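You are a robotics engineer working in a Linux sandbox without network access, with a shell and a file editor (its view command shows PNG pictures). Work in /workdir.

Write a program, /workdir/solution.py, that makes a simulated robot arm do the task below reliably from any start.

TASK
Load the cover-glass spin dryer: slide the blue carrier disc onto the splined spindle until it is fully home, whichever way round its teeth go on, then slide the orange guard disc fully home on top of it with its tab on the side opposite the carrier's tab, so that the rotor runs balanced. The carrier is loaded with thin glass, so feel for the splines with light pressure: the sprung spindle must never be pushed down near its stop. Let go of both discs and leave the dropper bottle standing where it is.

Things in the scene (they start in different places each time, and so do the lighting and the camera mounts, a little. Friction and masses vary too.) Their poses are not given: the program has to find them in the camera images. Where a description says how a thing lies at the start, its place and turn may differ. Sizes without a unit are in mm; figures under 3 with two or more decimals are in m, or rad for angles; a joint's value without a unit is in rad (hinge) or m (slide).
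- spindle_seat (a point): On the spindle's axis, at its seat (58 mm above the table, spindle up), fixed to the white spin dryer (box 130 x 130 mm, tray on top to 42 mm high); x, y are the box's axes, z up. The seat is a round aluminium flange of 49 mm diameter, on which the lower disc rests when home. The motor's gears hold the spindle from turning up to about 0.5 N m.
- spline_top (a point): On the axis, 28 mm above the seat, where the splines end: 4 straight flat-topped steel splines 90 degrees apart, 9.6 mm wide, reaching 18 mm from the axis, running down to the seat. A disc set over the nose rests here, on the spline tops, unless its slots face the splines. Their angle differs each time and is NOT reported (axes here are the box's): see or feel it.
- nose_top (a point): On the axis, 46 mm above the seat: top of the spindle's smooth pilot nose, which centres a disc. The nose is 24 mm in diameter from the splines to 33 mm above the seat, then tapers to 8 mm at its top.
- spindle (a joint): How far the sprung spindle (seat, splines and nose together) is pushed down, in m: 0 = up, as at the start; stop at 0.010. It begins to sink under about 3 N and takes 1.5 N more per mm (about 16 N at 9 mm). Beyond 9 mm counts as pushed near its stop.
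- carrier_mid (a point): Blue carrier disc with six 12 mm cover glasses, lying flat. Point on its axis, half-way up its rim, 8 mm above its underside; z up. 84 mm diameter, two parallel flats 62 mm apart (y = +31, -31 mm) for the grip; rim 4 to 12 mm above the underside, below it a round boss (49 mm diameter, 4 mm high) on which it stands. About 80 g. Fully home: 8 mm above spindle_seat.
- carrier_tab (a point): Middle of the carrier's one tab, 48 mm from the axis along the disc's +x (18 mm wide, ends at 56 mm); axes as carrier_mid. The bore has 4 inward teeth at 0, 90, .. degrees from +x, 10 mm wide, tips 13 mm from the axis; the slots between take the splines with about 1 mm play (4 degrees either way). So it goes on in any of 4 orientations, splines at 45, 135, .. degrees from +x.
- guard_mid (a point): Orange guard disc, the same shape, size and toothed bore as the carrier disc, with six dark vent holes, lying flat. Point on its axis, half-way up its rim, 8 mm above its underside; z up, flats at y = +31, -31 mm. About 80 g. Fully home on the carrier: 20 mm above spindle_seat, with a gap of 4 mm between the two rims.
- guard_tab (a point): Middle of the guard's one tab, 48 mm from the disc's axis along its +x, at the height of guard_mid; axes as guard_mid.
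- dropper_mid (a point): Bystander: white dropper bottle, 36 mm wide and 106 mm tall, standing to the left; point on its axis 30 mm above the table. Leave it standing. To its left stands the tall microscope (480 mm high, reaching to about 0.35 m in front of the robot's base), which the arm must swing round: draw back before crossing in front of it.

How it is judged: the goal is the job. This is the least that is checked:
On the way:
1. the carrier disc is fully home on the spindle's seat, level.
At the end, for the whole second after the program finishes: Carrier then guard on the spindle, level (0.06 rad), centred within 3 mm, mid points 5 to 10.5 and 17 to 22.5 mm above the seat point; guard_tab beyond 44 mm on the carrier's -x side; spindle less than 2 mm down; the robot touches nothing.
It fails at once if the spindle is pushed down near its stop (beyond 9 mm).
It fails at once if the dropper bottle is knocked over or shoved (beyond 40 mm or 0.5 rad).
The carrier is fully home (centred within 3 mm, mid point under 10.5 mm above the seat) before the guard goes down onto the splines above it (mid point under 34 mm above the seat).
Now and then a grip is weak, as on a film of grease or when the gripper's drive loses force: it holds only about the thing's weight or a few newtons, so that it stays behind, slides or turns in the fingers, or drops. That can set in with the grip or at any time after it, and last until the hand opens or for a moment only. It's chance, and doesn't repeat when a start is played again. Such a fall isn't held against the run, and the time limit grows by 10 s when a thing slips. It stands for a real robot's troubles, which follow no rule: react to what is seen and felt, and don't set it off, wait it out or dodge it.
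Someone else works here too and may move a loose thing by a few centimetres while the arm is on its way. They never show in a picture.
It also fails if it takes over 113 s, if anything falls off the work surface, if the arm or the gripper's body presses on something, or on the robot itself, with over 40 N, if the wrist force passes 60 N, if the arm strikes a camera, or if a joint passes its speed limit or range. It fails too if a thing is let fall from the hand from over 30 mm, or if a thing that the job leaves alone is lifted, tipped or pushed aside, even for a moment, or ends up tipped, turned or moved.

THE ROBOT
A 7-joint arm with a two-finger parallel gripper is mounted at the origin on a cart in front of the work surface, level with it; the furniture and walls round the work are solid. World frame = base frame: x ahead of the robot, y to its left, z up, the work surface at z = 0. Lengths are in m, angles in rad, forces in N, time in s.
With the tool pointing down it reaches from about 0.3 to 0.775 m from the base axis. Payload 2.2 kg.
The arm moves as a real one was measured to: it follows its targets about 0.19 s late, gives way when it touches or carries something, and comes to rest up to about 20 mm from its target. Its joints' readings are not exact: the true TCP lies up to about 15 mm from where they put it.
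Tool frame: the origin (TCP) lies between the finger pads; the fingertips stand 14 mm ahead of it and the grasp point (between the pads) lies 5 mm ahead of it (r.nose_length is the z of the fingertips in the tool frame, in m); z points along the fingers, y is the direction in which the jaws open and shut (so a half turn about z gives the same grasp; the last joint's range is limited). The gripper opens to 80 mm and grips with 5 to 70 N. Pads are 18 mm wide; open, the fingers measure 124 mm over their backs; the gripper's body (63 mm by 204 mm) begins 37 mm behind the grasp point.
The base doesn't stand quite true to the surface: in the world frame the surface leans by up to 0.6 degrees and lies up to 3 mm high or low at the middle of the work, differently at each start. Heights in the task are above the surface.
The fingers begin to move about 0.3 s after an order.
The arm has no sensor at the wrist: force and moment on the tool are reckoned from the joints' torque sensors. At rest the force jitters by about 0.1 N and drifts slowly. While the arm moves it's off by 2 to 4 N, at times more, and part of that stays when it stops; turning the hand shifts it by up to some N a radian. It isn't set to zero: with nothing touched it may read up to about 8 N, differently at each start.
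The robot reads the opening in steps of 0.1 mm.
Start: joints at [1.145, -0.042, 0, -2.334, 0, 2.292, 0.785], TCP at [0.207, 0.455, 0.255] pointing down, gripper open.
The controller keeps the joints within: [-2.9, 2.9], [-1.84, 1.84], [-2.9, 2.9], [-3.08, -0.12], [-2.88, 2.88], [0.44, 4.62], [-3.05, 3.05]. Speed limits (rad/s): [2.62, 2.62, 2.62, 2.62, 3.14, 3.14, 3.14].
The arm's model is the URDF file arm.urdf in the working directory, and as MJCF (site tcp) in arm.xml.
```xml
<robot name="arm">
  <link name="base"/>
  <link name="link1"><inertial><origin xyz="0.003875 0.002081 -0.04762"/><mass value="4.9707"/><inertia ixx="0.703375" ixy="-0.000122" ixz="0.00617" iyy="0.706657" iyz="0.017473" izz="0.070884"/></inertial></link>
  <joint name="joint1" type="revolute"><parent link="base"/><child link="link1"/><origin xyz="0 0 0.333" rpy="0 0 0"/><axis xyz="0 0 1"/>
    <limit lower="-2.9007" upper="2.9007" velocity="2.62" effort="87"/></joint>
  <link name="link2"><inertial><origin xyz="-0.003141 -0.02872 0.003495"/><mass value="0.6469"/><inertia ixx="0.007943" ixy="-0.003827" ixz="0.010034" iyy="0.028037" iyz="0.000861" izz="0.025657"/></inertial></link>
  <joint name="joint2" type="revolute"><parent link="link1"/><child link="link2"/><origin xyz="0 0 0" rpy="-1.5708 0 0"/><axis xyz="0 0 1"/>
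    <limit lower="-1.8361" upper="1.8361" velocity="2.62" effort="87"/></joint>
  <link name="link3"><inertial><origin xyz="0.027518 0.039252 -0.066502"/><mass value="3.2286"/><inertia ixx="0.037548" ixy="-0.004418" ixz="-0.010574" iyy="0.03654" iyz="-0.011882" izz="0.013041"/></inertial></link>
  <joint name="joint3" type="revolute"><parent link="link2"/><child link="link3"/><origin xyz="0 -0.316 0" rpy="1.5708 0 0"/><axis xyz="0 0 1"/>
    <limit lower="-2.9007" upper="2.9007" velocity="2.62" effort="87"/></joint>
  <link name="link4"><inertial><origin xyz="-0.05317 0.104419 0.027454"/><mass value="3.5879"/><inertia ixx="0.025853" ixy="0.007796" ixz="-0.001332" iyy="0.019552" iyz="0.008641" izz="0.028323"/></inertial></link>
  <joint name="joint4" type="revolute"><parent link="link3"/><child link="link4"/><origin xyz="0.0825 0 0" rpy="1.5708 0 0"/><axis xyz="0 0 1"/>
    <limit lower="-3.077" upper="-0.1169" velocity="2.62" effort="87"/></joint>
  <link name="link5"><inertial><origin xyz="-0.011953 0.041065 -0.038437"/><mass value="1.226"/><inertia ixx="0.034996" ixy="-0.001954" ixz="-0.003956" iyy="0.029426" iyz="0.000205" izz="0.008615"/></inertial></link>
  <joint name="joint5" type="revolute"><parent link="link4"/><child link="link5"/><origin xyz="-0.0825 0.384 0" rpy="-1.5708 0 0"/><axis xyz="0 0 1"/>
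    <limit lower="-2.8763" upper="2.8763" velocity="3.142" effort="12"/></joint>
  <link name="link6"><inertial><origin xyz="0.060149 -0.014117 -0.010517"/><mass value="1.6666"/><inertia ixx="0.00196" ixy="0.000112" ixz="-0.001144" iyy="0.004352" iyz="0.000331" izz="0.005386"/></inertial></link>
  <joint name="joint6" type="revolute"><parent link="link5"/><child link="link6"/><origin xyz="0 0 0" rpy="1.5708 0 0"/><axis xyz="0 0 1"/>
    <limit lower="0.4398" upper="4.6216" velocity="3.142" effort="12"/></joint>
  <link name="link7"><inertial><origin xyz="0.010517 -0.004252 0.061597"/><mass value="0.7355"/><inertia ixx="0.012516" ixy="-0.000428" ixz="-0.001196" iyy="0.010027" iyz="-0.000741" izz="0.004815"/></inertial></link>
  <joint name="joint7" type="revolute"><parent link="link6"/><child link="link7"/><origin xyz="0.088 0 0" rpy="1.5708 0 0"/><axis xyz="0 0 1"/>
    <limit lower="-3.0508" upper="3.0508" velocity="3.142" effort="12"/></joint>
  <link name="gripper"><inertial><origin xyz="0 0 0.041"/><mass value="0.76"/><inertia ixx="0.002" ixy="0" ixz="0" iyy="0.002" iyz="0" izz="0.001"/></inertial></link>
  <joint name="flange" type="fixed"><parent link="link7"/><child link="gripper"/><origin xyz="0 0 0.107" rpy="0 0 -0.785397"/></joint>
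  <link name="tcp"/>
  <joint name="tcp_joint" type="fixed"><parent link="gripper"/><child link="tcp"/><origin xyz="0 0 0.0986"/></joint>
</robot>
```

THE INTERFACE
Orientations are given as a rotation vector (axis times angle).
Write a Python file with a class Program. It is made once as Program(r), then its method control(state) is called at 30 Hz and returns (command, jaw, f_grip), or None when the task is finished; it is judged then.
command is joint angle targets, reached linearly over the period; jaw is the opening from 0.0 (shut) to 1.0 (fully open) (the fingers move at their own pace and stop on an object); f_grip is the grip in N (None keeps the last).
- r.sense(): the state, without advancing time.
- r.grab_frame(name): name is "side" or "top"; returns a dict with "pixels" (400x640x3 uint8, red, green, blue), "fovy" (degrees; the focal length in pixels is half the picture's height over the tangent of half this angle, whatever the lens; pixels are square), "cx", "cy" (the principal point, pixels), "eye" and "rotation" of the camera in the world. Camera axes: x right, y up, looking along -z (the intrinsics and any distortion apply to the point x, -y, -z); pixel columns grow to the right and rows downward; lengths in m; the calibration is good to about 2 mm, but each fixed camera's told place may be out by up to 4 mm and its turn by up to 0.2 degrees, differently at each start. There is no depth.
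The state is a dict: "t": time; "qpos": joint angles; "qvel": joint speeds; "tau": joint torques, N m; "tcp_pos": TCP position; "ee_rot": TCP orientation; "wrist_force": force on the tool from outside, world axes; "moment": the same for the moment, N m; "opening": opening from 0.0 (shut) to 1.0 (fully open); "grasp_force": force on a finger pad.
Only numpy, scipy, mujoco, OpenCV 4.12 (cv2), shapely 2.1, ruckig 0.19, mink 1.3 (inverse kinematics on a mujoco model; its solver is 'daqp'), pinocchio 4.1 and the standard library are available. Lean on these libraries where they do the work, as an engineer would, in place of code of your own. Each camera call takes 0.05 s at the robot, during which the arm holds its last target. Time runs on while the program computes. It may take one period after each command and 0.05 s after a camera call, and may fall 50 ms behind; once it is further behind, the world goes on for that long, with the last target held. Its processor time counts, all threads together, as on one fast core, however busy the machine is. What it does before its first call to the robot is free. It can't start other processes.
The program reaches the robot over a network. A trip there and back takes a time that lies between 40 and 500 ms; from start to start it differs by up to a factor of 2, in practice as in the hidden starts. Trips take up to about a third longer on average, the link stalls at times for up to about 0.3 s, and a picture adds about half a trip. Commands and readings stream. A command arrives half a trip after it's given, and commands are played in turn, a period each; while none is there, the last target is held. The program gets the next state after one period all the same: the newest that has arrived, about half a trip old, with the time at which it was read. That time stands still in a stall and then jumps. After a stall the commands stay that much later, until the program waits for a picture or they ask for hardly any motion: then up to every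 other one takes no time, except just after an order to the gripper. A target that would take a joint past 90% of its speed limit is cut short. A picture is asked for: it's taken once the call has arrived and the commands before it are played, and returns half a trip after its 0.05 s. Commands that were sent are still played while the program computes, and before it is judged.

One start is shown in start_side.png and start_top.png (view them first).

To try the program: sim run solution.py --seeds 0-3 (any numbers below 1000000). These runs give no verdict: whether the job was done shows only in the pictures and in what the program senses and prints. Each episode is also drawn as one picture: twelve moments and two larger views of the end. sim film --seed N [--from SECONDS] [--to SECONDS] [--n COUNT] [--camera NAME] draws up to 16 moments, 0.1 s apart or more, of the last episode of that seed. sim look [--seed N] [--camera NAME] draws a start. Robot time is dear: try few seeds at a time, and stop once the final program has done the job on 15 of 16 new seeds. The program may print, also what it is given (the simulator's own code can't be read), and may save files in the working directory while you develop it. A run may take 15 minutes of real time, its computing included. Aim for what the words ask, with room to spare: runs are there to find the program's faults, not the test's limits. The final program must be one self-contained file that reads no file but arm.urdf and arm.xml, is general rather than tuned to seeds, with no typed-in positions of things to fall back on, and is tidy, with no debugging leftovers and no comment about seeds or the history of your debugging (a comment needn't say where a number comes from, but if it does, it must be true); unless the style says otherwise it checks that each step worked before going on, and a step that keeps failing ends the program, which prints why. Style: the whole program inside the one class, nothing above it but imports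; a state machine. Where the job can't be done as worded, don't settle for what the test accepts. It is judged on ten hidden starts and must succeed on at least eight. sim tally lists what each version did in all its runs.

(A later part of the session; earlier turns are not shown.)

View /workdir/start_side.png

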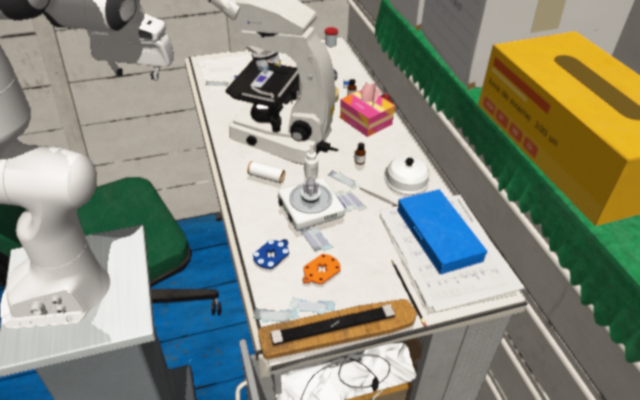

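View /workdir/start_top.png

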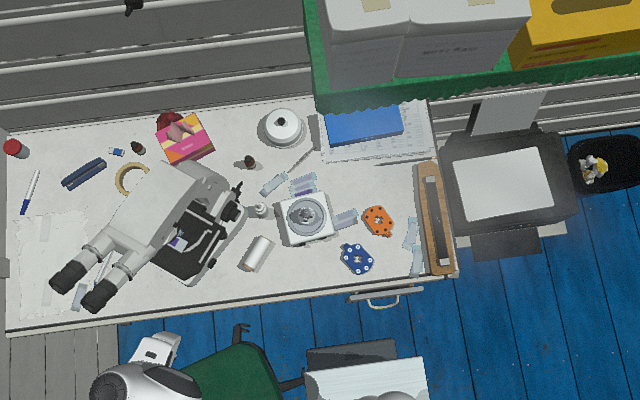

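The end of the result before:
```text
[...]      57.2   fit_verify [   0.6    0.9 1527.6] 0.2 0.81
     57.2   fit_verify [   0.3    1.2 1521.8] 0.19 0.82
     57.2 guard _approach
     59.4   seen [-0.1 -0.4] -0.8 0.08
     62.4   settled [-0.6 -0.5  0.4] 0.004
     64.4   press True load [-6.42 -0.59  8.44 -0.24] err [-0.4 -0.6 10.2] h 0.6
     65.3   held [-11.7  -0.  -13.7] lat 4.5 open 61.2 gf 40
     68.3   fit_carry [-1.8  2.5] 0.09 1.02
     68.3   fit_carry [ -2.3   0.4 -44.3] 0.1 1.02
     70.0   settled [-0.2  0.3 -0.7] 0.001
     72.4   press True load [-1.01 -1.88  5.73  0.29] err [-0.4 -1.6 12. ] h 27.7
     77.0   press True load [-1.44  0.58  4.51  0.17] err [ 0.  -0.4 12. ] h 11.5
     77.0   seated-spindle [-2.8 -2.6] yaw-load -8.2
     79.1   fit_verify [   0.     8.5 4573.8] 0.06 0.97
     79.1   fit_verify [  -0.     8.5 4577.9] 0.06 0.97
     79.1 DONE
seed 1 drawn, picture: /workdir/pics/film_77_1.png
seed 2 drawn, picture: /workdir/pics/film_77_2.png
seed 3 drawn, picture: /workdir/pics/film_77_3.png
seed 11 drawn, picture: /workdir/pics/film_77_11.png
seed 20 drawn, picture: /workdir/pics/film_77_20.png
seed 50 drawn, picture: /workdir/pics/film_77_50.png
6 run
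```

```bash
cd /workdir; python show.py 50; cp z.png za.png; python show.py 20 36 90; cp z.png zb.png; cp z1.png zc.png; python show.py 1 30 45; cp z1.png zd.png;  python show.py 11; python -c "
import cv2,numpy as np
cv2.imwrite('zc.png',np.vstack([cv2.imread('zc.png')[:720],cv2.imread('zd.png')[:720],cv2.imread('z1.png')[:360]]))"
```

View /workdir/za.png

View /workdir/zb.png

View /workdir/zc.png

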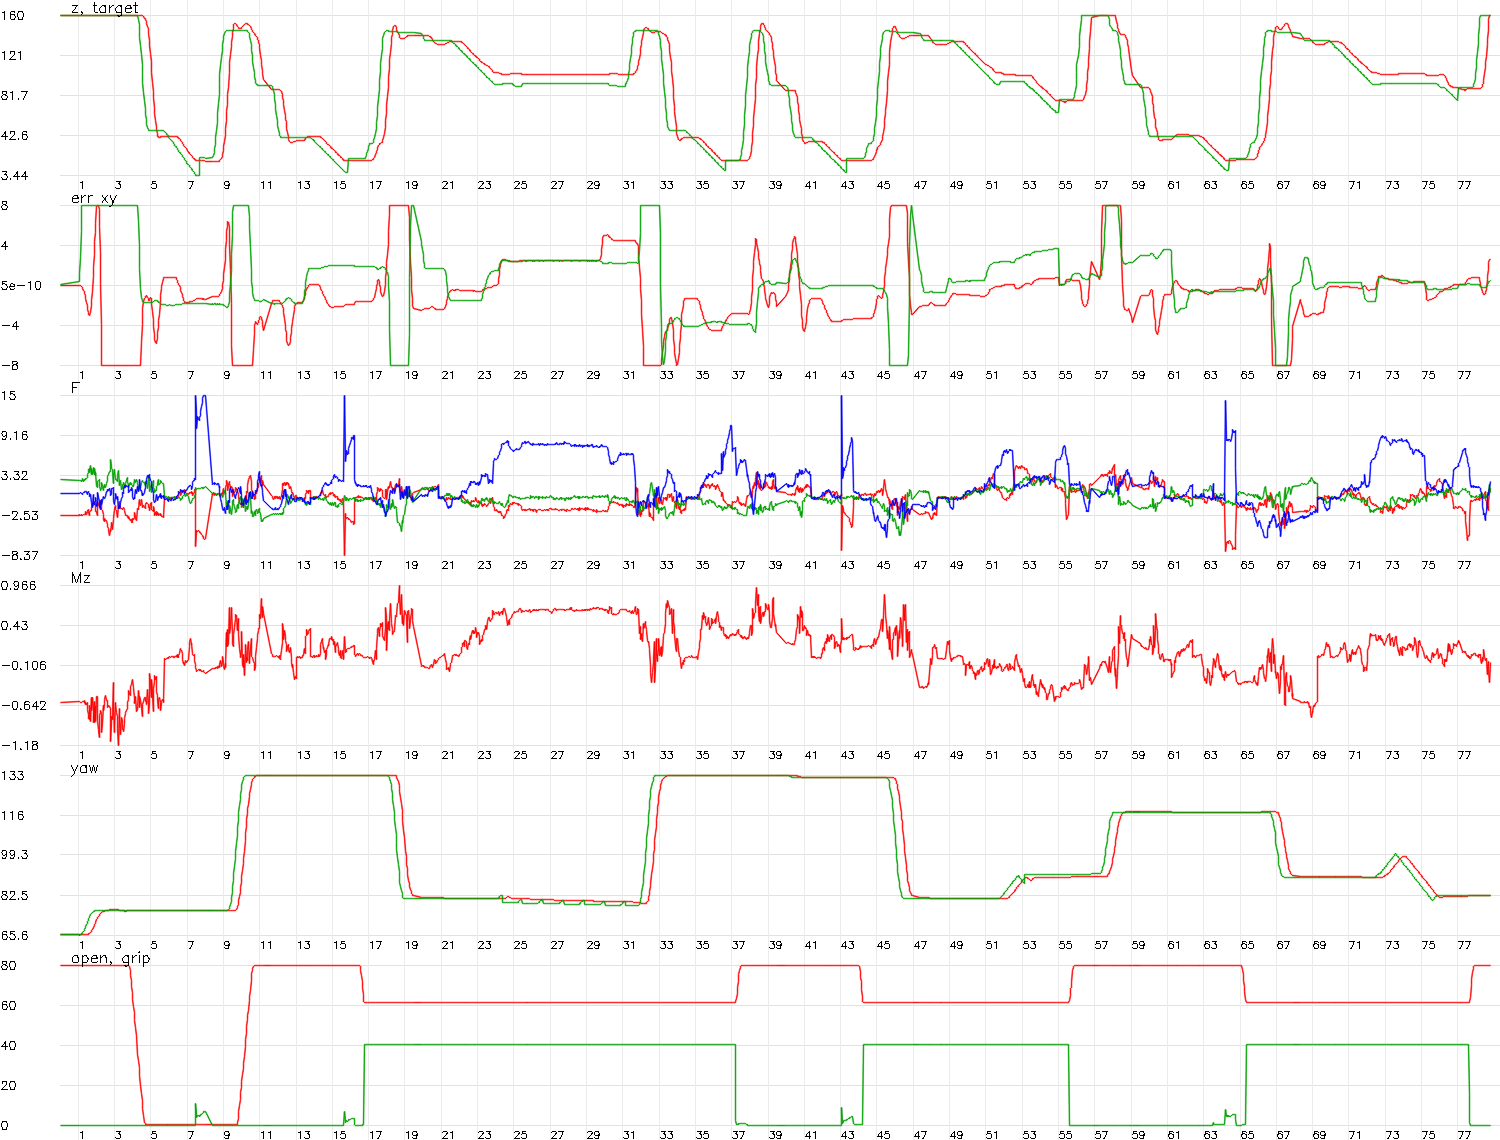

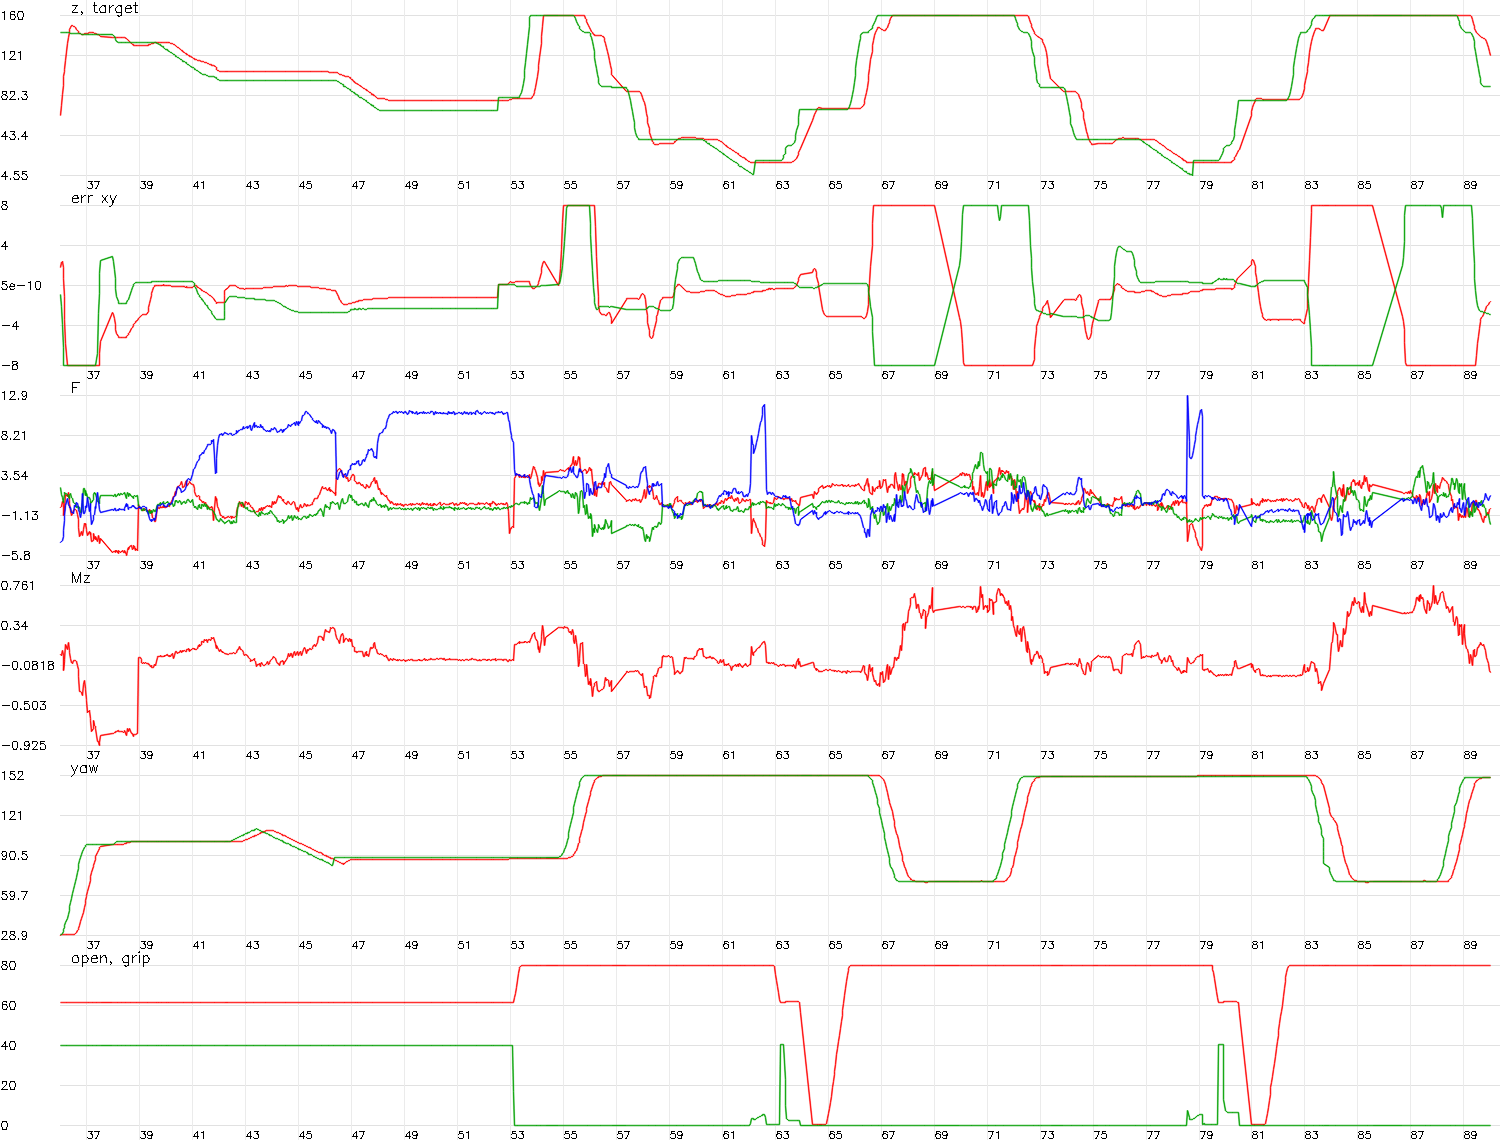

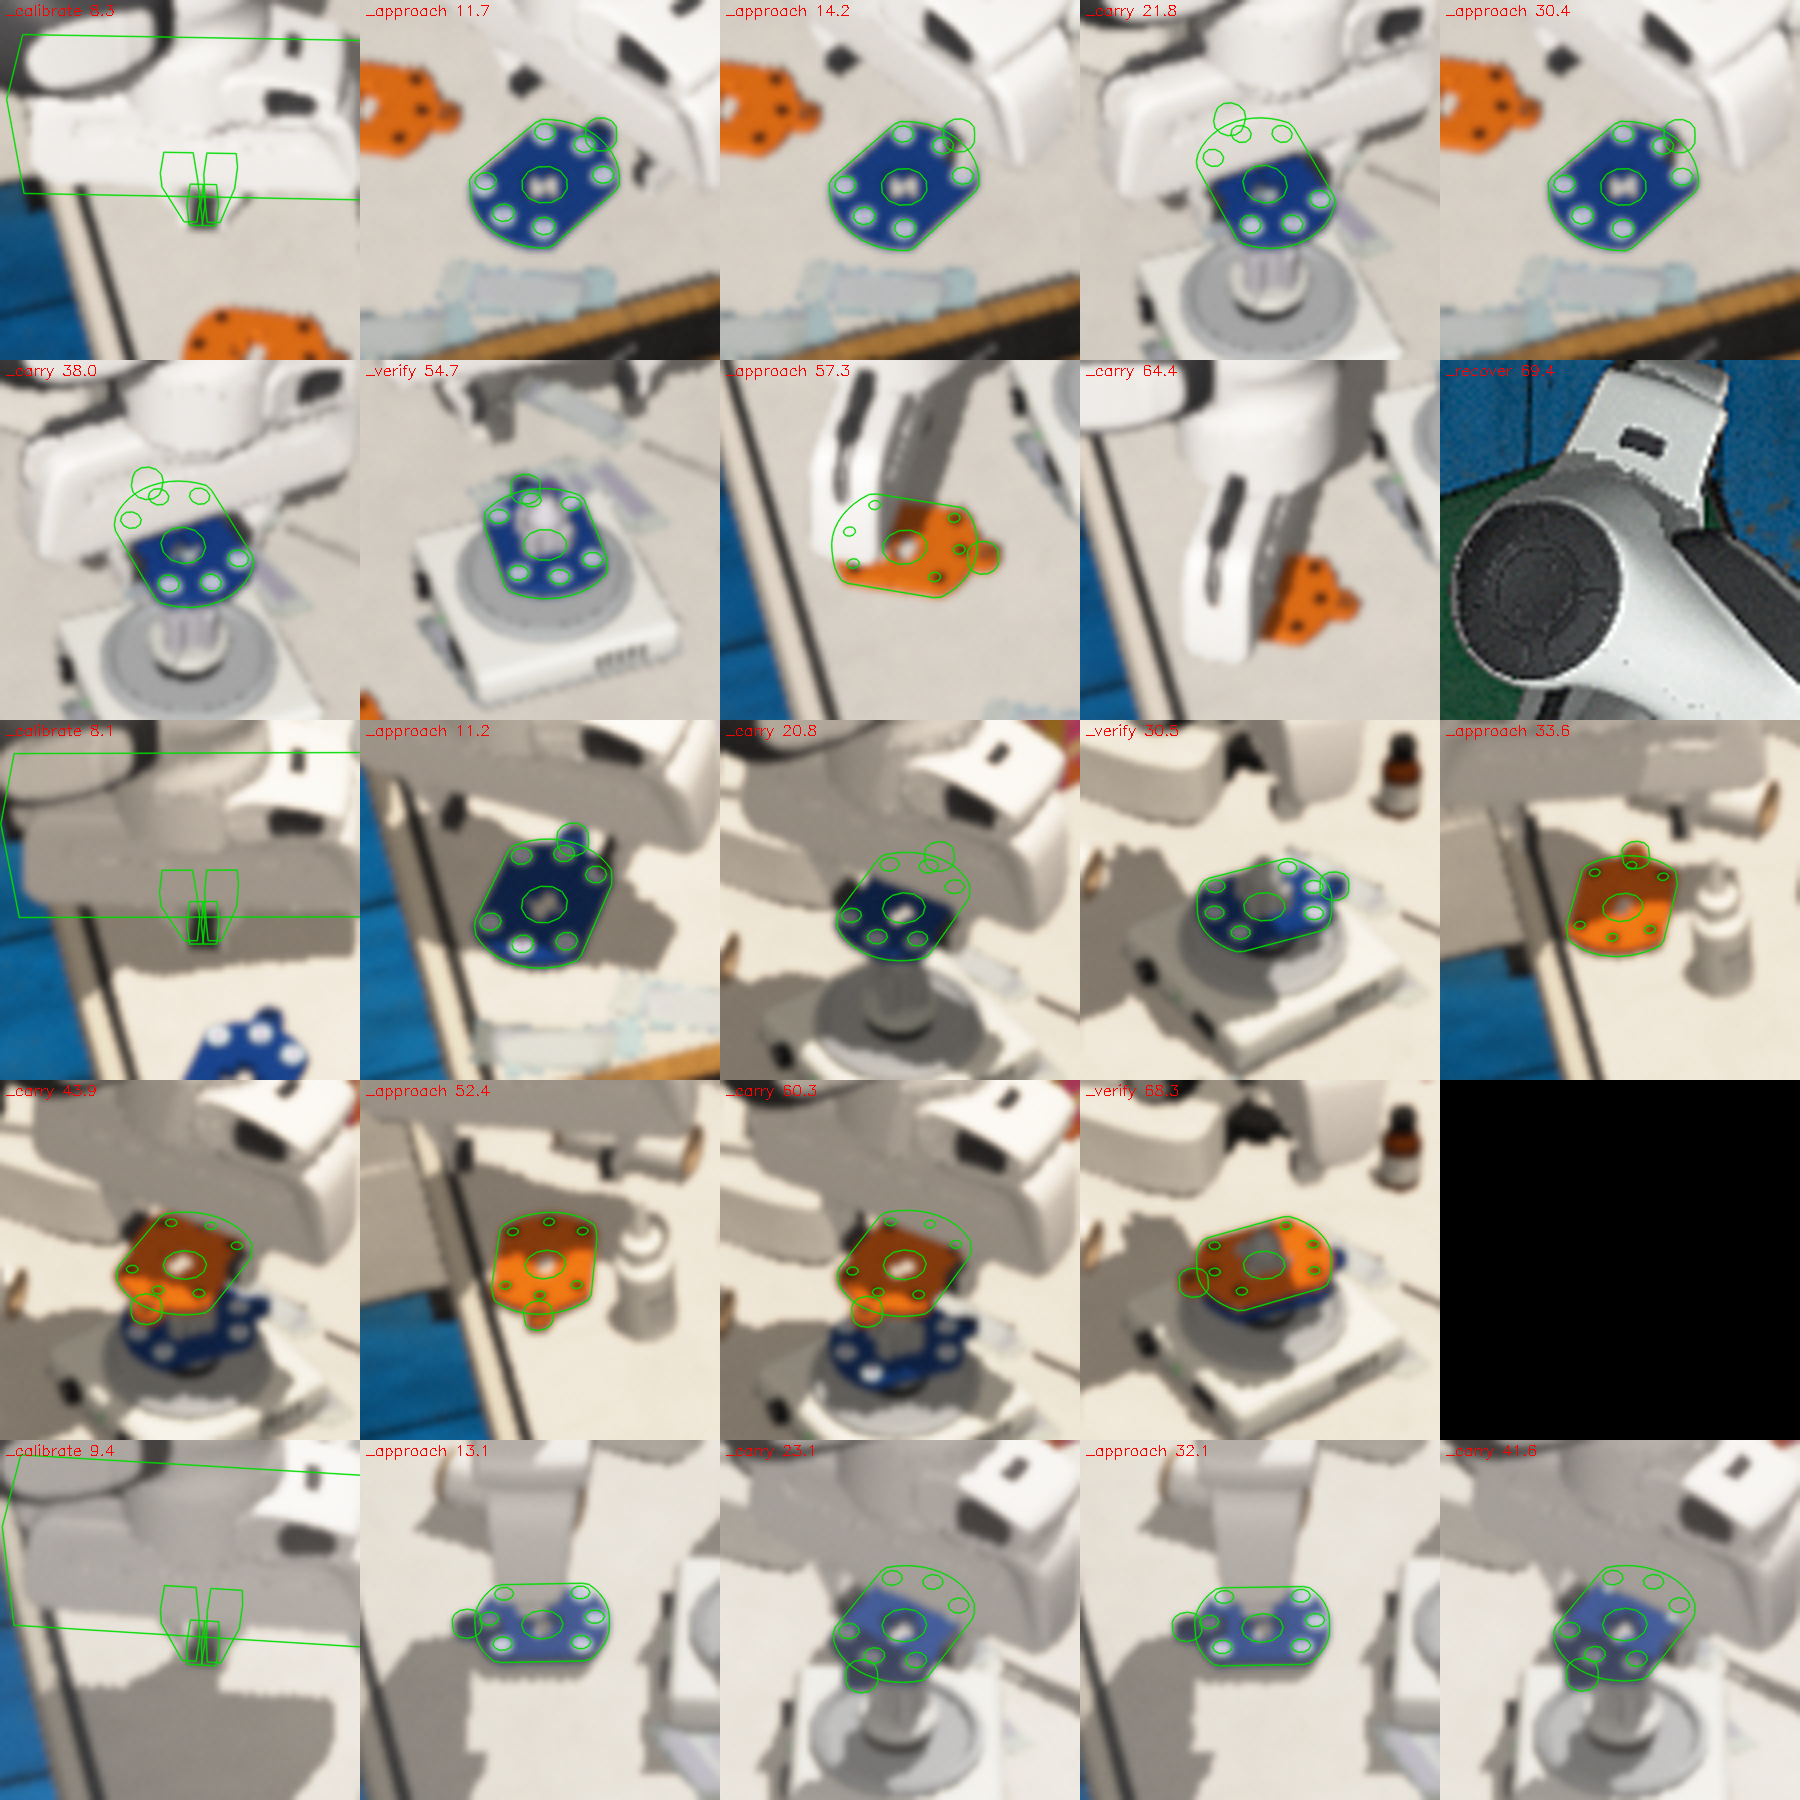

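```bash
cd /workdir; python - <<'E'
from ed import *
span("        return dict(frame, edges","    @staticmethod\n    def _project","""        colours = {}
        for name, tint in (("carrier", -warmth), ("guard", warmth)):
            full = 0.85 * np.maximum(cv2.dilate(tint, np.ones((5, 5))), 0.25)
            colours[name] = np.clip((tint - 0.07) / (np.minimum(full, 0.42) - 0.07), 0, 1)
        return dict(frame, axes=Rotation.from_rotvec(frame["rotation"]).as_matrix(), grey=grey, edges=edges,
                    focal=grey.shape[0] / 2 / np.tan(np.radians(frame["fovy"]) / 2), **colours)

""")
sub("TRAY_RIM = 0.037","TRAY_RIM = 0.0355                               # height at which the tray's outline is seen")
span("    def _carry","    def _release",'''    def _lift(self):
        """Lift the disc, and put it back at once if the grip feels weak."""
        yield from self._move(self.target[:3] + [0, 0, 0.015], speed=0.06, abort=self._weak)
        yield from self._rise(abort=self._weak)
        if not self._weak():
            return self._carry
        self._retry("the grip is weak")
        if self._on_table(self.discs[self.name]):
            return self._set_down
        yield from self._move(np.r_[self.target[:2], self.discs[self.name][2] + 0.006 - self.held[2]], speed=0.1)
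        return self._recover

    def _carry(self):
        """Bring the disc over the spindle, check how it sits in the fingers and line it up."""
        above = self.spindle + [0, 0, self.SEAT + self.NOSE + 0.014]
        view_yaw = np.clip(self.load_yaw, self.facing - 0.5, self.facing + 0.5)
        yield from self._move(self._hand_for(above + [0, 0, 0.008], view_yaw), view_yaw)
        yield from self._wait(0.4)
        cam = self._look("side")
        if self._dropped():
            self._retry("it slipped out of the fingers")
            return self._recover

        expected, yaw = self._disc_position(), self._yaw(self.state) + self.flip

        def build(p):
            return self._placed(self.disc_models[self.name], expected + [p[0], p[1], 0.0], yaw)

        shift, misfit, contrast = self._fit([cam], self.name, build, [0, 0], [0.001] * 2, 7, self._screens(self.state))
        if misfit > self.MISFIT or contrast < 0.4 or np.hypot(*shift) > 0.010:
            self._retry("it has shifted in the fingers")
            return self._set_down
        self.aim = self.aim + np.r_[shift, 0.0]
        yield from self._move(self._hand_for(above, self.load_yaw), self.load_yaw)
        yield from self._settle()
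        return self._insert

    def _insert(self):
        """Lower the disc under light pressure; where it rests on the spline tops, turn it until it sinks in."""
        home = self.HOME[self.name]
        floor = self._hand_for(self.spindle + [0, 0, self.SEAT + home - 0.018], self.load_yaw)[2]
        sweeps = [self.load_yaw + 0.15, self.load_yaw - 0.22]
        if self.name == "carrier":
            way = 1 if self.load_yaw < self.clear_yaw else -1
            sweeps += [self.clear_yaw - way * 0.85, self.clear_yaw + way * 0.85, self.clear_yaw - way * 0.85]
        else:
            sweeps += [self.load_yaw + 0.3, self.load_yaw - 0.3]
        stops = []
        while sweeps and len(stops) < 10:
            touched = yield from self._press(floor, abort=self._dropped)
            stops.append(self._height_on_spindle())
            if self._dropped() or not touched:
                self._retry("it slid in the fingers on the spindle")
                return self._release
            if stops[-1] < (home + self.SPLINES) / 2 - 0.002:
                return self._release
            yield from self._centre()
            if abs(stops[-1] - self.SPLINES) < 0.01:
                yield from self._feel_for_slots(sweeps)
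            elif len(stops) > 2 and np.ptp(stops[-3:]) < 0.002:
                break
        if self._height_on_spindle() < self.SPLINES + 0.003:
            self._retry("it does not go down the splines")
            return self._release
        self._retry("it does not go over the nose")
        return self._set_down

''')
sub("        return self._carry\n\n    def _lift","        self.aim = self.usual_aim\n        return self._lift\n\n    def _lift")
sub("        self.seat_error = 0.0 ","        self.usual_aim = np.zeros(3)                # the same for the last disc that went home\n        self.seat_error = 0.0 ")
sub("                self.spindle = place\n","                self.spindle, self.usual_aim = place, self.aim\n")
sub("if abs(felt - self.HOME[self.name]) < 0.008:","if abs(felt - self.HOME[self.name]) < 0.01:")
span("    def _set_down","    def _recover",'''    def _set_down(self):
        """Put the disc back on the table, to grip it afresh."""
        place = self.table_places[self.name]
        self.aim = np.zeros(3)
        if np.linalg.norm(self.target[:2] - place[:2]) > 0.03:
            yaw = self._reachable(place[3] - self.flip, place)
            yield from self._rise()
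            yield from self._move(np.r_[self._hand_for(place[:3], yaw)[:2], self.target[2]], yaw)
            if self._dropped():
                return self._recover
        down = np.r_[self.target[:2], place[2] - self.held[2]]
        if self._holding():
            yield from self._move(np.minimum(down + [0, 0, 0.022], self.target[:3]), speed=0.2, abort=self._dropped)
            yield from self._rest()
            if (yield from self._press(down[2] - 0.015, abort=self._dropped)):
                self.target[2] = self._position()[2]
        yield from self._open()
        self.discs[self.name] = place
        return self._approach

''')
sub('''        yield from self._move(np.r_[hand[:2], self._travel_height()], hand[3])
        if not self._on_table(disc):
            return self._grasp
''','''        if np.linalg.norm(hand[:2] - self.target[:2]) > 0.004 or abs(hand[3] - self.target[3]) > 0.05:
            yield from self._rise()
            yield from self._move(np.r_[hand[:2], self._travel_height()], hand[3])
        if not self._on_table(disc):
            return self._grasp
''')
sub('''        if misfit > self.MISFIT:
            self._retry("not seen where it lay")
            return self._recover
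        turned = self._nearest(seen[3] - disc[3], 0.0, np.pi)
        moved = np.linalg.norm(seen[:2] - disc[:2])
''','''        turned = self._nearest(seen[3] - disc[3], 0.0, np.pi)
        moved = np.linalg.norm(seen[:2] - disc[:2])
        if misfit > (self.MISFIT if moved < 0.01 else 0.35):
            self._retry("not seen lying flat where it was")
            return self._recover
''')
sub('''            self._retry("it has been moved")
            yield from self._rise()
''','''            self._retry("it has been moved")
''')
sub('''        if self.name == "guard":
            self.flip = np.pi * (np.cos(self.carrier_tab - self.load_yaw) > 0)
        else:
            self.flip = np.pi * (np.cos(disc[3] - self.load_yaw) < 0)
''','''        def effort(pose, flip):
            yaw = self._reachable(pose[3] - flip, pose)
            return abs(yaw - self.load_yaw) + 100 * abs(np.sin(yaw - pose[3]))

        if self.name == "guard":
            self.flip = np.pi * (np.cos(self.carrier_tab - self.load_yaw) > 0)
        else:
            self.flip = min((0.0, np.pi), key=lambda f: effort(disc, f) + effort(self.discs["guard"], np.pi - f))
''')
span("    def _ease_sideways","    # ------------------------------------------------------------------ camera",'''    def _centre(self):
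        """Follow the nose's sideways push, a little further than it went, so the bore has its play all round."""
        pushed = (self._position() - self.target[:3]) * [1, 1, 0]
        distance = np.linalg.norm(pushed)
        if distance > 0.001:
            yield from self._move(self.target[:3] + pushed * (1 + 0.0007 / distance), speed=0.03)

    def _feel_for_slots(self, sweeps):
        """Turn the disc on the spline tops through the listed yaws, using them up, until the spindle springs up."""
        self.target[2] = self._position()[2] - 0.008
        levels = []
        while sweeps and self._holding():
            levels.append(self._height_on_spindle())
            if levels[-1] < max(levels[-20:]) - 0.0022 or levels[-1] < levels[0] - 0.005:
                self.target[3] = self._yaw(self.state)
                return
            way = np.sign(sweeps[0] - self.target[3])
            self.target[3] += way * 0.17 * self.PERIOD
            if way * (sweeps[0] - self.target[3]) <= 0:
                del sweeps[0]
            yield

''')
sub('''    # ------------------------------------------------------------------ motion''','''    def _weak(self):
        return self._dropped() or self.state["grasp_force"] < self.GRIP / 3

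    # ------------------------------------------------------------------ motion''')
sub(', state["moment"][2]])','])')
sub("(time, TCP height, force, moment about z)","(time, TCP height, upward force)")
sub('state["tcp_pos"][2], state["wrist_force"]','state["tcp_pos"][2], state["wrist_force"][2]')
sub("self.zero = np.zeros(4)                     # force and moment about z read with nothing touched","self.zero = 0.0                             # upward force read with nothing touched")
sub("Force on the hand and moment about z, beyond","Upward force on the hand, beyond")
sub("[:, 2:].mean(0)","[:, 2].mean()",2)
sub("self._load()[2]","self._load()",2)
sub("grasp -> carry","grasp -> lift -> carry")
E
sed -i "s/zero=s.zero.copy()/zero=np.array([0,0,s.zero,0])/; s/'load',s._load().round(2)/'load',round(s._load(),1),'yaw',np.degrees(s._yaw(s.state)-s.load_yaw).round(1) if s.cur=='_insert' else ''/" dbg.txt
python - <<'E'
from tv import *
for s in (11,15,10,5,20,44):
    r.F=load(s);p.tries={};p.target=np.zeros(6);next(p._survey());v=[p._camera(f) for f in r.F]
    print(s,[[round(p._spot_disc(c,n,d,.03,d[2])[1],2) for c in v] for n,d in p.discs.items()])
I=[]
for s,k in ((11,4),(11,3),(20,5),(50,4),(50,3)):
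    f=pickle.load(open('data/run%d.pkl'%s,'rb'))[1][k];c=p._camera(f[2]);u=proj(c,f[5][0][1].mean(0)).astype(int)
    I.append(cv2.resize(c['carrier'][u[1]-40:u[1]+40,u[0]-40:u[0]+40]*255,None,fx=4,fy=4))
cv2.imwrite('z.png',np.hstack(I).astype(np.uint8))
E
sh go.sh 11,50,4,5,6,7
```

View /workdir/z.png

```text
11 [[np.float64(0.13), np.float64(0.22)], [np.float64(0.12), np.float64(0.09)]]
15 [[np.float64(0.13), np.float64(0.24)], [np.float64(0.1), np.float64(0.09)]]
10 [[np.float64(0.14), np.float64(0.24)], [np.float64(0.11), np.float64(0.12)]]
5 [[np.float64(0.16), np.float64(0.23)], [np.float64(0.1), np.float64(0.1)]]
20 [[np.float64(0.14), np.float64(0.19)], [np.float64(0.11), np.float64(0.08)]]
44 [[np.float64(0.11), np.float64(0.2)], [np.float64(0.1), np.float64(0.1)]]
seed 11: ran (53.45 s, 0.57 s of it while the program computed)
  peaks (forces smoothed over 0.04 s; joint_speed as a share of its limit): {'wrist_N': 17.02, 'joint_speed': 0.65}
  printed:
    KEY data/r_2773177.pkl
      3.7 spindle [599.6  56.1   4. ] bottle [628.8 193.6   4. ] load [39. 78.] spot [448.4 -16.3   3.5] clr [87, 111]
      8.4   press True load 9.0 yaw  err [-1.2 -1.5 16. ] h -0.3
      9.3   fit_calibrate [-6.6  0.2] 0.24 -0.58
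     10.2   offset [-6.6  0.2  0.7]
     10.2 carrier _approach
     13.1   seen [-0.3  2.4] 0.9 0.23
     15.7   settled [-0.2 -1.7  1.8] 0.01
     18.4   press True load 4.5 yaw  err [-1.  -1.4 12. ] h 0.3
     19.5   held [  0.3   0.  -13.9] lat -1.5 open 61.3 gf 35
     22.8   fit_carry [-0.9 -4. ] 0.29 0.72
     25.5   settled [-0.  -0.3 -0.2] 0.003
     29.8   press True load 7.4 yaw -0.0 err [ 1.3 -0.8 12. ] h 5.1
     29.8   seated-spindle [ 1.3 -0.8] yaw-load -0.0
     32.3   fit_verify [   0.8    1.6 3822.3] 0.17 0.8
     32.3   fit_verify [   0.8    3.4 3842.8] 0.19 0.8
     32.3 guard _approach
     35.5   seen [-0.7  1.5] 0.8 0.08
     37.0   settled [-1.  -0.6 -3.4] 0.007
     38.9   press True load 7.4 yaw  err [-2.7 -0.1 12. ] h 3.1
     40.0   held [  1.    0.  -13.7] lat -2.4 open 61.2 gf 40
     43.9   fit_carry [1.4 1.1] 0.06 1.01
     46.0   settled [ 0.1 -0.9 -0.6] 0.003
     49.4   press True load 6.8 yaw -0.0 err [ 0.1 -0.9 12.2] h 12.8
     49.4   seated-spindle [ 0.2 -0.9] yaw-load -0.0
     51.9   fit_verify [ -0.7  12.6 682.3] 0.11 0.87
     51.9   fit_verify [ -0.4  13.3 710.4] 0.12 0.87
     51.9 DONE
seed 50: ran (66.54 s, 0.68 s of it while the program computed)
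  peaks (forces smoothed over 0.04 s; joint_speed as a share of its limit): {'wrist_N': 16.8, 'joint_speed': 0.7}
  printed:
    KEY data/r_3148509.pkl
      3.3 spindle [543.4 101.7   4.3] bottle [641.6 201.    4.3] load [83. 45.] spot [460.9 -28.1   3.5] clr [106, -2]
      7.7   press True load 11.1 yaw  err [-1.3 -1.8 15. ] h 1.7
      8.3   fit_calibrate [-9.7  2.3] 0.1 -0.93
      9.2   offset [-9.7  2.3 -0.8]
      9.2 carrier _approach
     11.6   seen [-1.1  0.9] 1.4 0.17
     13.9   settled [0.1 1.6 1.1] 0.005
     15.9   press True load 6.4 yaw  err [-1.9  1.9 12. ] h 1.7
     16.8   held [ -2.5   0.  -13.9] lat -0.0 open 61.2 gf 40
     19.9   fit_carry [-0.  -2.7] 0.24 0.91
     21.7   settled [-0.6 -1.6 -0.3] 0.004
     24.2   press True load 5.7 yaw 0.1 err [-0.3  1.1 12. ] h 29.6
     26.5   press True load 4.8 yaw 0.6 err [ 0.7  0.6 12. ] h 1.8
     26.5   seated-spindle [0.5 2.4] yaw-load 0.6
     28.6   fit_verify [   0.9   -0.7 1435.4] 0.17 0.83
     28.6   fit_verify [   1.1   -1.9 1426.9] 0.14 0.84
     28.6 guard _approach
     30.8   seen [-0.  -0.2] -0.9 0.08
     32.3   settled [-0.1 -0.7 -3.3] 0.011
     34.6   press True load 8.9 yaw  err [ 1.1  1.  11.5] h 0.9
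     35.5   held [-12.4  -0.  -13.7] lat 2.4 open 61.2 gf 40
    36.8 s, guard: the grip is weak
     36.8 guard _set_down
     39.9   press True load 4.9 yaw  err [-1.2  0.5 10.9] h 4.9
     40.6 guard _approach
     41.9   seen [-7.5 -2.4] -0.4 0.07
     43.3   settled [-0.3  0.5 -3.5] 0.012
     45.2   press True load 9.4 yaw  err [-1.3  0.2  9.2] h 1.4
     46.1   held [-12.7  -0.  -13.7] lat 1.0 open 61.2 gf 40
    46.3 s, guard: the grip is weak
     46.3 guard _set_down
     48.3   press True load 5.1 yaw  err [ 0.6  0.6 12. ] h 0.9
     49.0 guard _approach
     50.4   seen [ 0.3 -1.4] -1.0 0.07
     51.9   settled [-0.1 -0.4 -3.5] 0.012
     53.8   press True load 11.4 yaw  err [-1.1 -0.7  8.6] h 1.4
     54.8   held [-11.8  -0.  -13.7] lat 1.2 open 61.2 gf 40
     57.8   fit_carry [-0.9  2.3] 0.1 1.01
     59.7   settled [-0.8  1.1 -0.7] 0.005
     63.0   press True load 6.0 yaw -0.1 err [-0.9 -1.3 12. ] h 13.1
     63.0   seated-spindle [-0.9 -1.3] yaw-load -0.1
     65.0   fit_verify [   0.4    8.6 4589.2] 0.06 0.97
     65.0   fit_verify [   0.4    8.8 4588.7] 0.07 0.96
     65.0 DONE
seed 4: ran (77.04 s, 0.73 s of it while the program computed)
  peaks (forces smoothed over 0.04 s; joint_speed as a share of its limit): {'wrist_N': 17.0, 'joint_speed': 0.6}
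  printed:
    KEY data/r_3149311.pkl
      3.7 spindle [636.8  70.8   0.5] bottle [598.5 202.6   0.5] load [ 83. 106.] spot [432.2 -20.    0.9] clr [69, 139]
      7.9   press True load 8.6 yaw  err [-1.2 -1.7 15.2] h 8.0
      8.7   fit_calibrate [-7.4  5.4] 0.21 -0.73
      9.6   offset [-7.4  5.4 -8.5]
      9.6 carrier _approach
     13.0   seen [-0.4  0.7] 0.7 0.23
     15.5   settled [-0.4 -1.   1.7] 0.006
     18.1   press True load 11.5 yaw  err [-1.1 -0.9 11.6] h 0.2
     19.1   held [ -0.4   0.  -13.9] lat -1.1 open 61.2 gf 40
     23.4   fit_carry [ -2.7 -12.9] 0.2 0.97
    23.4 s, carrier: it has shifted in the fingers
     23.4 carrier _set_down
     29.3   press True load 4.6 yaw  err [-2.4  2.3 12. ] h 0.4
     30.2 carrier _approach
     31.8   seen [-5.8  2.7] -0.8 0.23
     33.3   settled [-1.1  0.9 -3.8] 0.011
     35.6   press True load 9.2 yaw  err [-2.3  0.7 12. ] h 0.4
     36.6   held [  1.5   0.  -13.6] lat -1.7 open 61.2 gf 40
     40.9   fit_carry [ -2.8 -12.1] 0.19 0.98
    40.9 s, carrier: it has shifted in the fingers
     40.9 carrier _set_down
     46.8   press True load 4.5 yaw  err [-2.6  2.4 12. ] h 0.4
     47.6 carrier _approach
     49.2   seen [-5.6  1.3] -0.1 0.23
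     50.7   settled [-1.1  0.9 -3.8] 0.011
     52.9   press True load 11.1 yaw  err [-2.4  0.7 10. ] h 0.4
     53.9   held [  1.5   0.  -13.7] lat -1.8 open 61.2 gf 40
     58.2   fit_carry [ -2.6 -12.2] 0.2 0.97
    58.2 s, carrier: it has shifted in the fingers
     58.2 carrier _set_down
     64.1   press True load 7.1 yaw  err [-2.7  2.4 10.1] h 0.4
     64.9 carrier _approach
     66.4   seen [-5.7  1.8] -0.7 0.23
     68.0   settled [-1.1  1.  -4. ] 0.012
     70.1   press True load 10.9 yaw  err [-2.4  0.7 11.2] h 0.4
     71.1   held [  1.6   0.  -13.7] lat -1.8 open 61.2 gf 40
     75.5   fit_carry [ -2.4 -11.7] 0.2 0.97
     75.5 FAIL carrier: it has shifted in the fingers (4 times)
seed 5: ran (53.83 s, 0.68 s of it while the program computed)
  peaks (forces smoothed over 0.04 s; joint_speed as a share of its limit): {'wrist_N': 16.81, 'joint_speed': 0.64}
  printed:
    KEY data/r_2809055.pkl
      3.6 spindle [574.5 100.7   2.5] bottle [596.3 217.6   2.5] load [41. 79.] spot [422.4  20.4   0.9] clr [46, 167]
      8.0   press True load 8.0 yaw  err [-0.9 -0.2 14.7] h 2.7
      8.9   fit_calibrate [-8.4  1.8] 0.13 -1.16
      9.8   offset [-8.4  1.8 -3.2]
      9.8 carrier _approach
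     12.2   seen [-0.5  0.5] 1.0 0.2
     15.5   settled [-1.2 -0.1  1. ] 0.004
     17.6   press True load 6.9 yaw  err [-1.5 -0.3 12.1] h 1.4
     18.6   held [ -0.2  -0.  -13.8] lat 1.2 open 61.2 gf 40
     22.1   fit_carry [2.2 0.3] 0.24 0.85
     24.9   settled [-0.2  0.8 -0.5] 0.005
     29.1   press True load 5.5 yaw 0.2 err [ 1.3  1.3 12. ] h 3.9
     29.1   seated-spindle [1.4 1.3] yaw-load 0.2
     31.6   fit_verify [  0.3  -0.3 725.4] 0.19 0.79
     31.6   fit_verify [ -4.9  57.4 218.3] 0.81 -0.3
     31.6 guard _approach
     34.3   seen [0.9 1.4] 1.1 0.07
     37.7   settled [-1.1 -0.6  0.8] 0.003
     39.8   press True load 8.6 yaw  err [-1.2 -0.5 12.1] h 2.1
     40.9   held [  1.1   0.  -13.8] lat -0.1 open 61.2 gf 40
     44.4   fit_carry [-0.2 -3.8] 0.03 1.04
     46.3   settled [ 0.1  1.1 -0.7] 0.004
     49.9   press True load 5.0 yaw -0.2 err [ 0.7 -1.7 12. ] h 10.0
     49.9   seated-spindle [ 0.8 -1.6] yaw-load -0.2
     52.3   fit_verify [  -0.7   10.6 3874.2] 0.06 0.98
     52.3   fit_verify [  -0.8   10.3 3874.2] 0.06 0.98
     52.3 DONE
seed 6: ran (64.28 s, 0.78 s of it while the program computed)
  peaks (forces smoothed over 0.04 s; joint_speed as a share of its limit): {'wrist_N': 12.6, 'joint_speed': 0.64}
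  printed:
    KEY data/r_2993189.pkl
      3.3 spindle [628.8  55.9   6.4] bottle [620.5 197.4   6.4] load [127.  93.] spot [624.2 -91.4   7.7] clr [59, 5]
      8.1   press True load 8.9 yaw  err [-2.7 -1.5 14.4] h 1.1
      8.8   fit_calibrate [-2.6  5.5] 0.13 -1.05
      9.6   offset [-2.6  5.5 -1.9]
      9.6 carrier _approach
     12.5   seen [1.2 2. ] 0.4 0.24
     14.8   settled [-0.8  0.6  1.3] 0.005
     17.1   press True load 5.6 yaw  err [-1.7  0.8 12. ] h -1.3
     18.0   held [ -1.5   0.  -13.8] lat -0.9 open 61.2 gf 40
     21.3   fit_carry [-2.2 -4.8] 0.17 0.96
     23.4   settled [-0.5 -0.4 -0.6] 0.002
     27.4   press True load 5.3 yaw 0.2 err [ 0.1  1.  12. ] h 3.5
     27.4   seated-spindle [0.2 1. ] yaw-load 0.2
     29.5   fit_verify [   1.3    1.1 5378.1] 0.16 0.85
     29.5   fit_verify [   0.5   52.7 5480. ] 0.8 -0.34
     29.5 guard _approach
     31.8   seen [ 0.1 -0.1] -0.6 0.09
     33.3   settled [-0.4  1.2 -3.5] 0.009
     35.2   press True load 8.8 yaw  err [-3.6 -1.7  8.9] h -0.1
     36.2   held [  2.2  -0.  -13.7] lat 7.3 open 61.3 gf 40
     39.1   fit_carry [-3.9  9.6] 0.02 1.03
    39.1 s, guard: it has shifted in the fingers
     39.1 guard _set_down
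     43.3   press True load 6.6 yaw  err [-4.6 -2.  12. ] h 6.6
     44.0 guard _approach
     46.4   seen [-4.3 -1.6] -1.0 0.09
     47.9   settled [ 0.3 -1.6 -3.6] 0.011
     50.0   press True load 6.0 yaw  err [-1.3 -1.9 12.1] h -0.3
     51.0   held [  2.   -0.  -13.8] lat 4.8 open 61.3 gf 40
     54.0   fit_carry [-3.1  9.2] 0.03 1.03
     56.8   settled [-0.3 -0.1 -0.2] 0.004
     60.6   press True load 5.2 yaw -0.0 err [ 2.1  0.4 12. ] h 10.2
     60.6   seated-spindle [2.2 0.5] yaw-load -0.0
     62.8   fit_verify [   0.7   11.  2199.5] 0.12 0.9
     62.8   fit_verify [   1.3   10.6 2197.9] 0.12 0.9
     62.8 DONE
seed 7: ran (89.92 s, 0.8 s of it while the program computed)
  peaks (forces smoothed over 0.04 s; joint_speed as a share of its limit): {'wrist_N': 13.13, 'joint_speed': 0.66}
  printed:
    KEY data/r_3004653.pkl
      3.4 spindle [625.9 102.7   2.3] bottle [590.6 218.6   2.3] load [151. 107.] spot [624.9 -42.1   1.2] clr [67, 79]
      8.1   press True load 7.8 yaw  err [-2.7 -1.  14.1] h 7.9
      8.8   fit_calibrate [-6.8  8.6] 0.07 -0.53
      9.7   offset [-6.8  8.6 -7.5]
      9.7 carrier _approach
     12.6   seen [-0.2  1.7] -0.8 0.15
     14.1   settled [-1.3 -1.  -4.1] 0.01
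     16.4   press True load 5.8 yaw  err [-2.3  0.3 12. ] h -1.6
     17.4   held [ -2.   -0.  -13.7] lat 0.7 open 61.3 gf 35
     20.6   fit_carry [-3.  -5.2] 0.3 0.59
     23.1   settled [-0.9  0.4 -0.4] 0.002
     27.3   press True load 4.9 yaw 0.1 err [-0.4  1.  12. ] h 1.3
     27.3   seated-spindle [-0.4  1. ] yaw-load 0.1
     29.5   fit_verify [   1.3    0.6 2641.2] 0.28 0.49
     29.5   fit_verify [  -2.2   51.  2931.5] 0.84 -0.19
     29.5 guard _approach
     32.1   seen [ 0.3 -0.4] -1.1 0.07
     35.2   settled [-0.5 -0.2  0.5] 0.002
     37.4   press True load 8.8 yaw  err [-0.6 -0.2 11.9] h -0.1
     38.3   held [  0.1  -0.  -13.7] lat 0.4 open 61.3 gf 35
     41.6   fit_carry [-3.9  9.6] 0.04 1.0
    41.6 s, guard: it has shifted in the fingers
     41.6 guard _set_down
     46.9   press True load 5.0 yaw  err [-1.5  3.6 12. ] h -0.1
     47.6 guard _approach
     49.1   seen [-2.6  4.1] -1.5 0.07
     50.6   settled [-0.1  1.2 -3.3] 0.011
     52.7   press True load 8.9 yaw  err [-1.2  1.1 10.7] h -0.1
     53.6   held [ -1.1  -0.  -13.7] lat 1.2 open 61.3 gf 35
     56.9   fit_carry [-4.4  9.8] 0.04 1.01
    56.9 s, guard: it has shifted in the fingers
     56.9 guard _set_down
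     62.1   press True load 4.8 yaw  err [-1.8  3.9 12. ] h -0.0
     62.9 guard _approach
     64.3   seen [-2.6  4.9] -0.3 0.07
     65.9   settled [-0.2  1.7 -3.2] 0.011
     67.9   press True load 8.7 yaw  err [-1.4  1.6 10.2] h -0.0
     68.9   held [ -1.6  -0.  -13.7] lat 1.4 open 61.3 gf 35
     72.2   fit_carry [-3.8 10.4] 0.04 1.01
    72.2 s, guard: it has shifted in the fingers
     72.2 guard _set_down
     77.1   press True load 5.1 yaw  err [-2.1  4.3 12. ] h 0.0
     77.9 guard _approach
     79.4   seen [-2.8  4.9] -1.2 0.07
     81.8   settled [-0.4 -1.   2.2] 0.008
     84.1   press True load 12.2 yaw  err [-0.6 -1.  11.7] h -0.2
     85.0   held [  0.9  -0.  -13.9] lat 0.2 open 61.3 gf 35
     88.4   fit_carry [-3.9 11. ] 0.04 0.99
     88.4 FAIL guard: it has shifted in the fingers (4 times)
seed 4 drawn, picture: /workdir/pics/film_83_4.png
seed 5 drawn, picture: /workdir/pics/film_83_5.png
seed 6 drawn, picture: /workdir/pics/film_83_6.png
seed 7 drawn, picture: /workdir/pics/film_83_7.png
seed 11 drawn, picture: /workdir/pics/film_83_11.png
seed 50 drawn, picture: /workdir/pics/film_83_50.png
6 run
```

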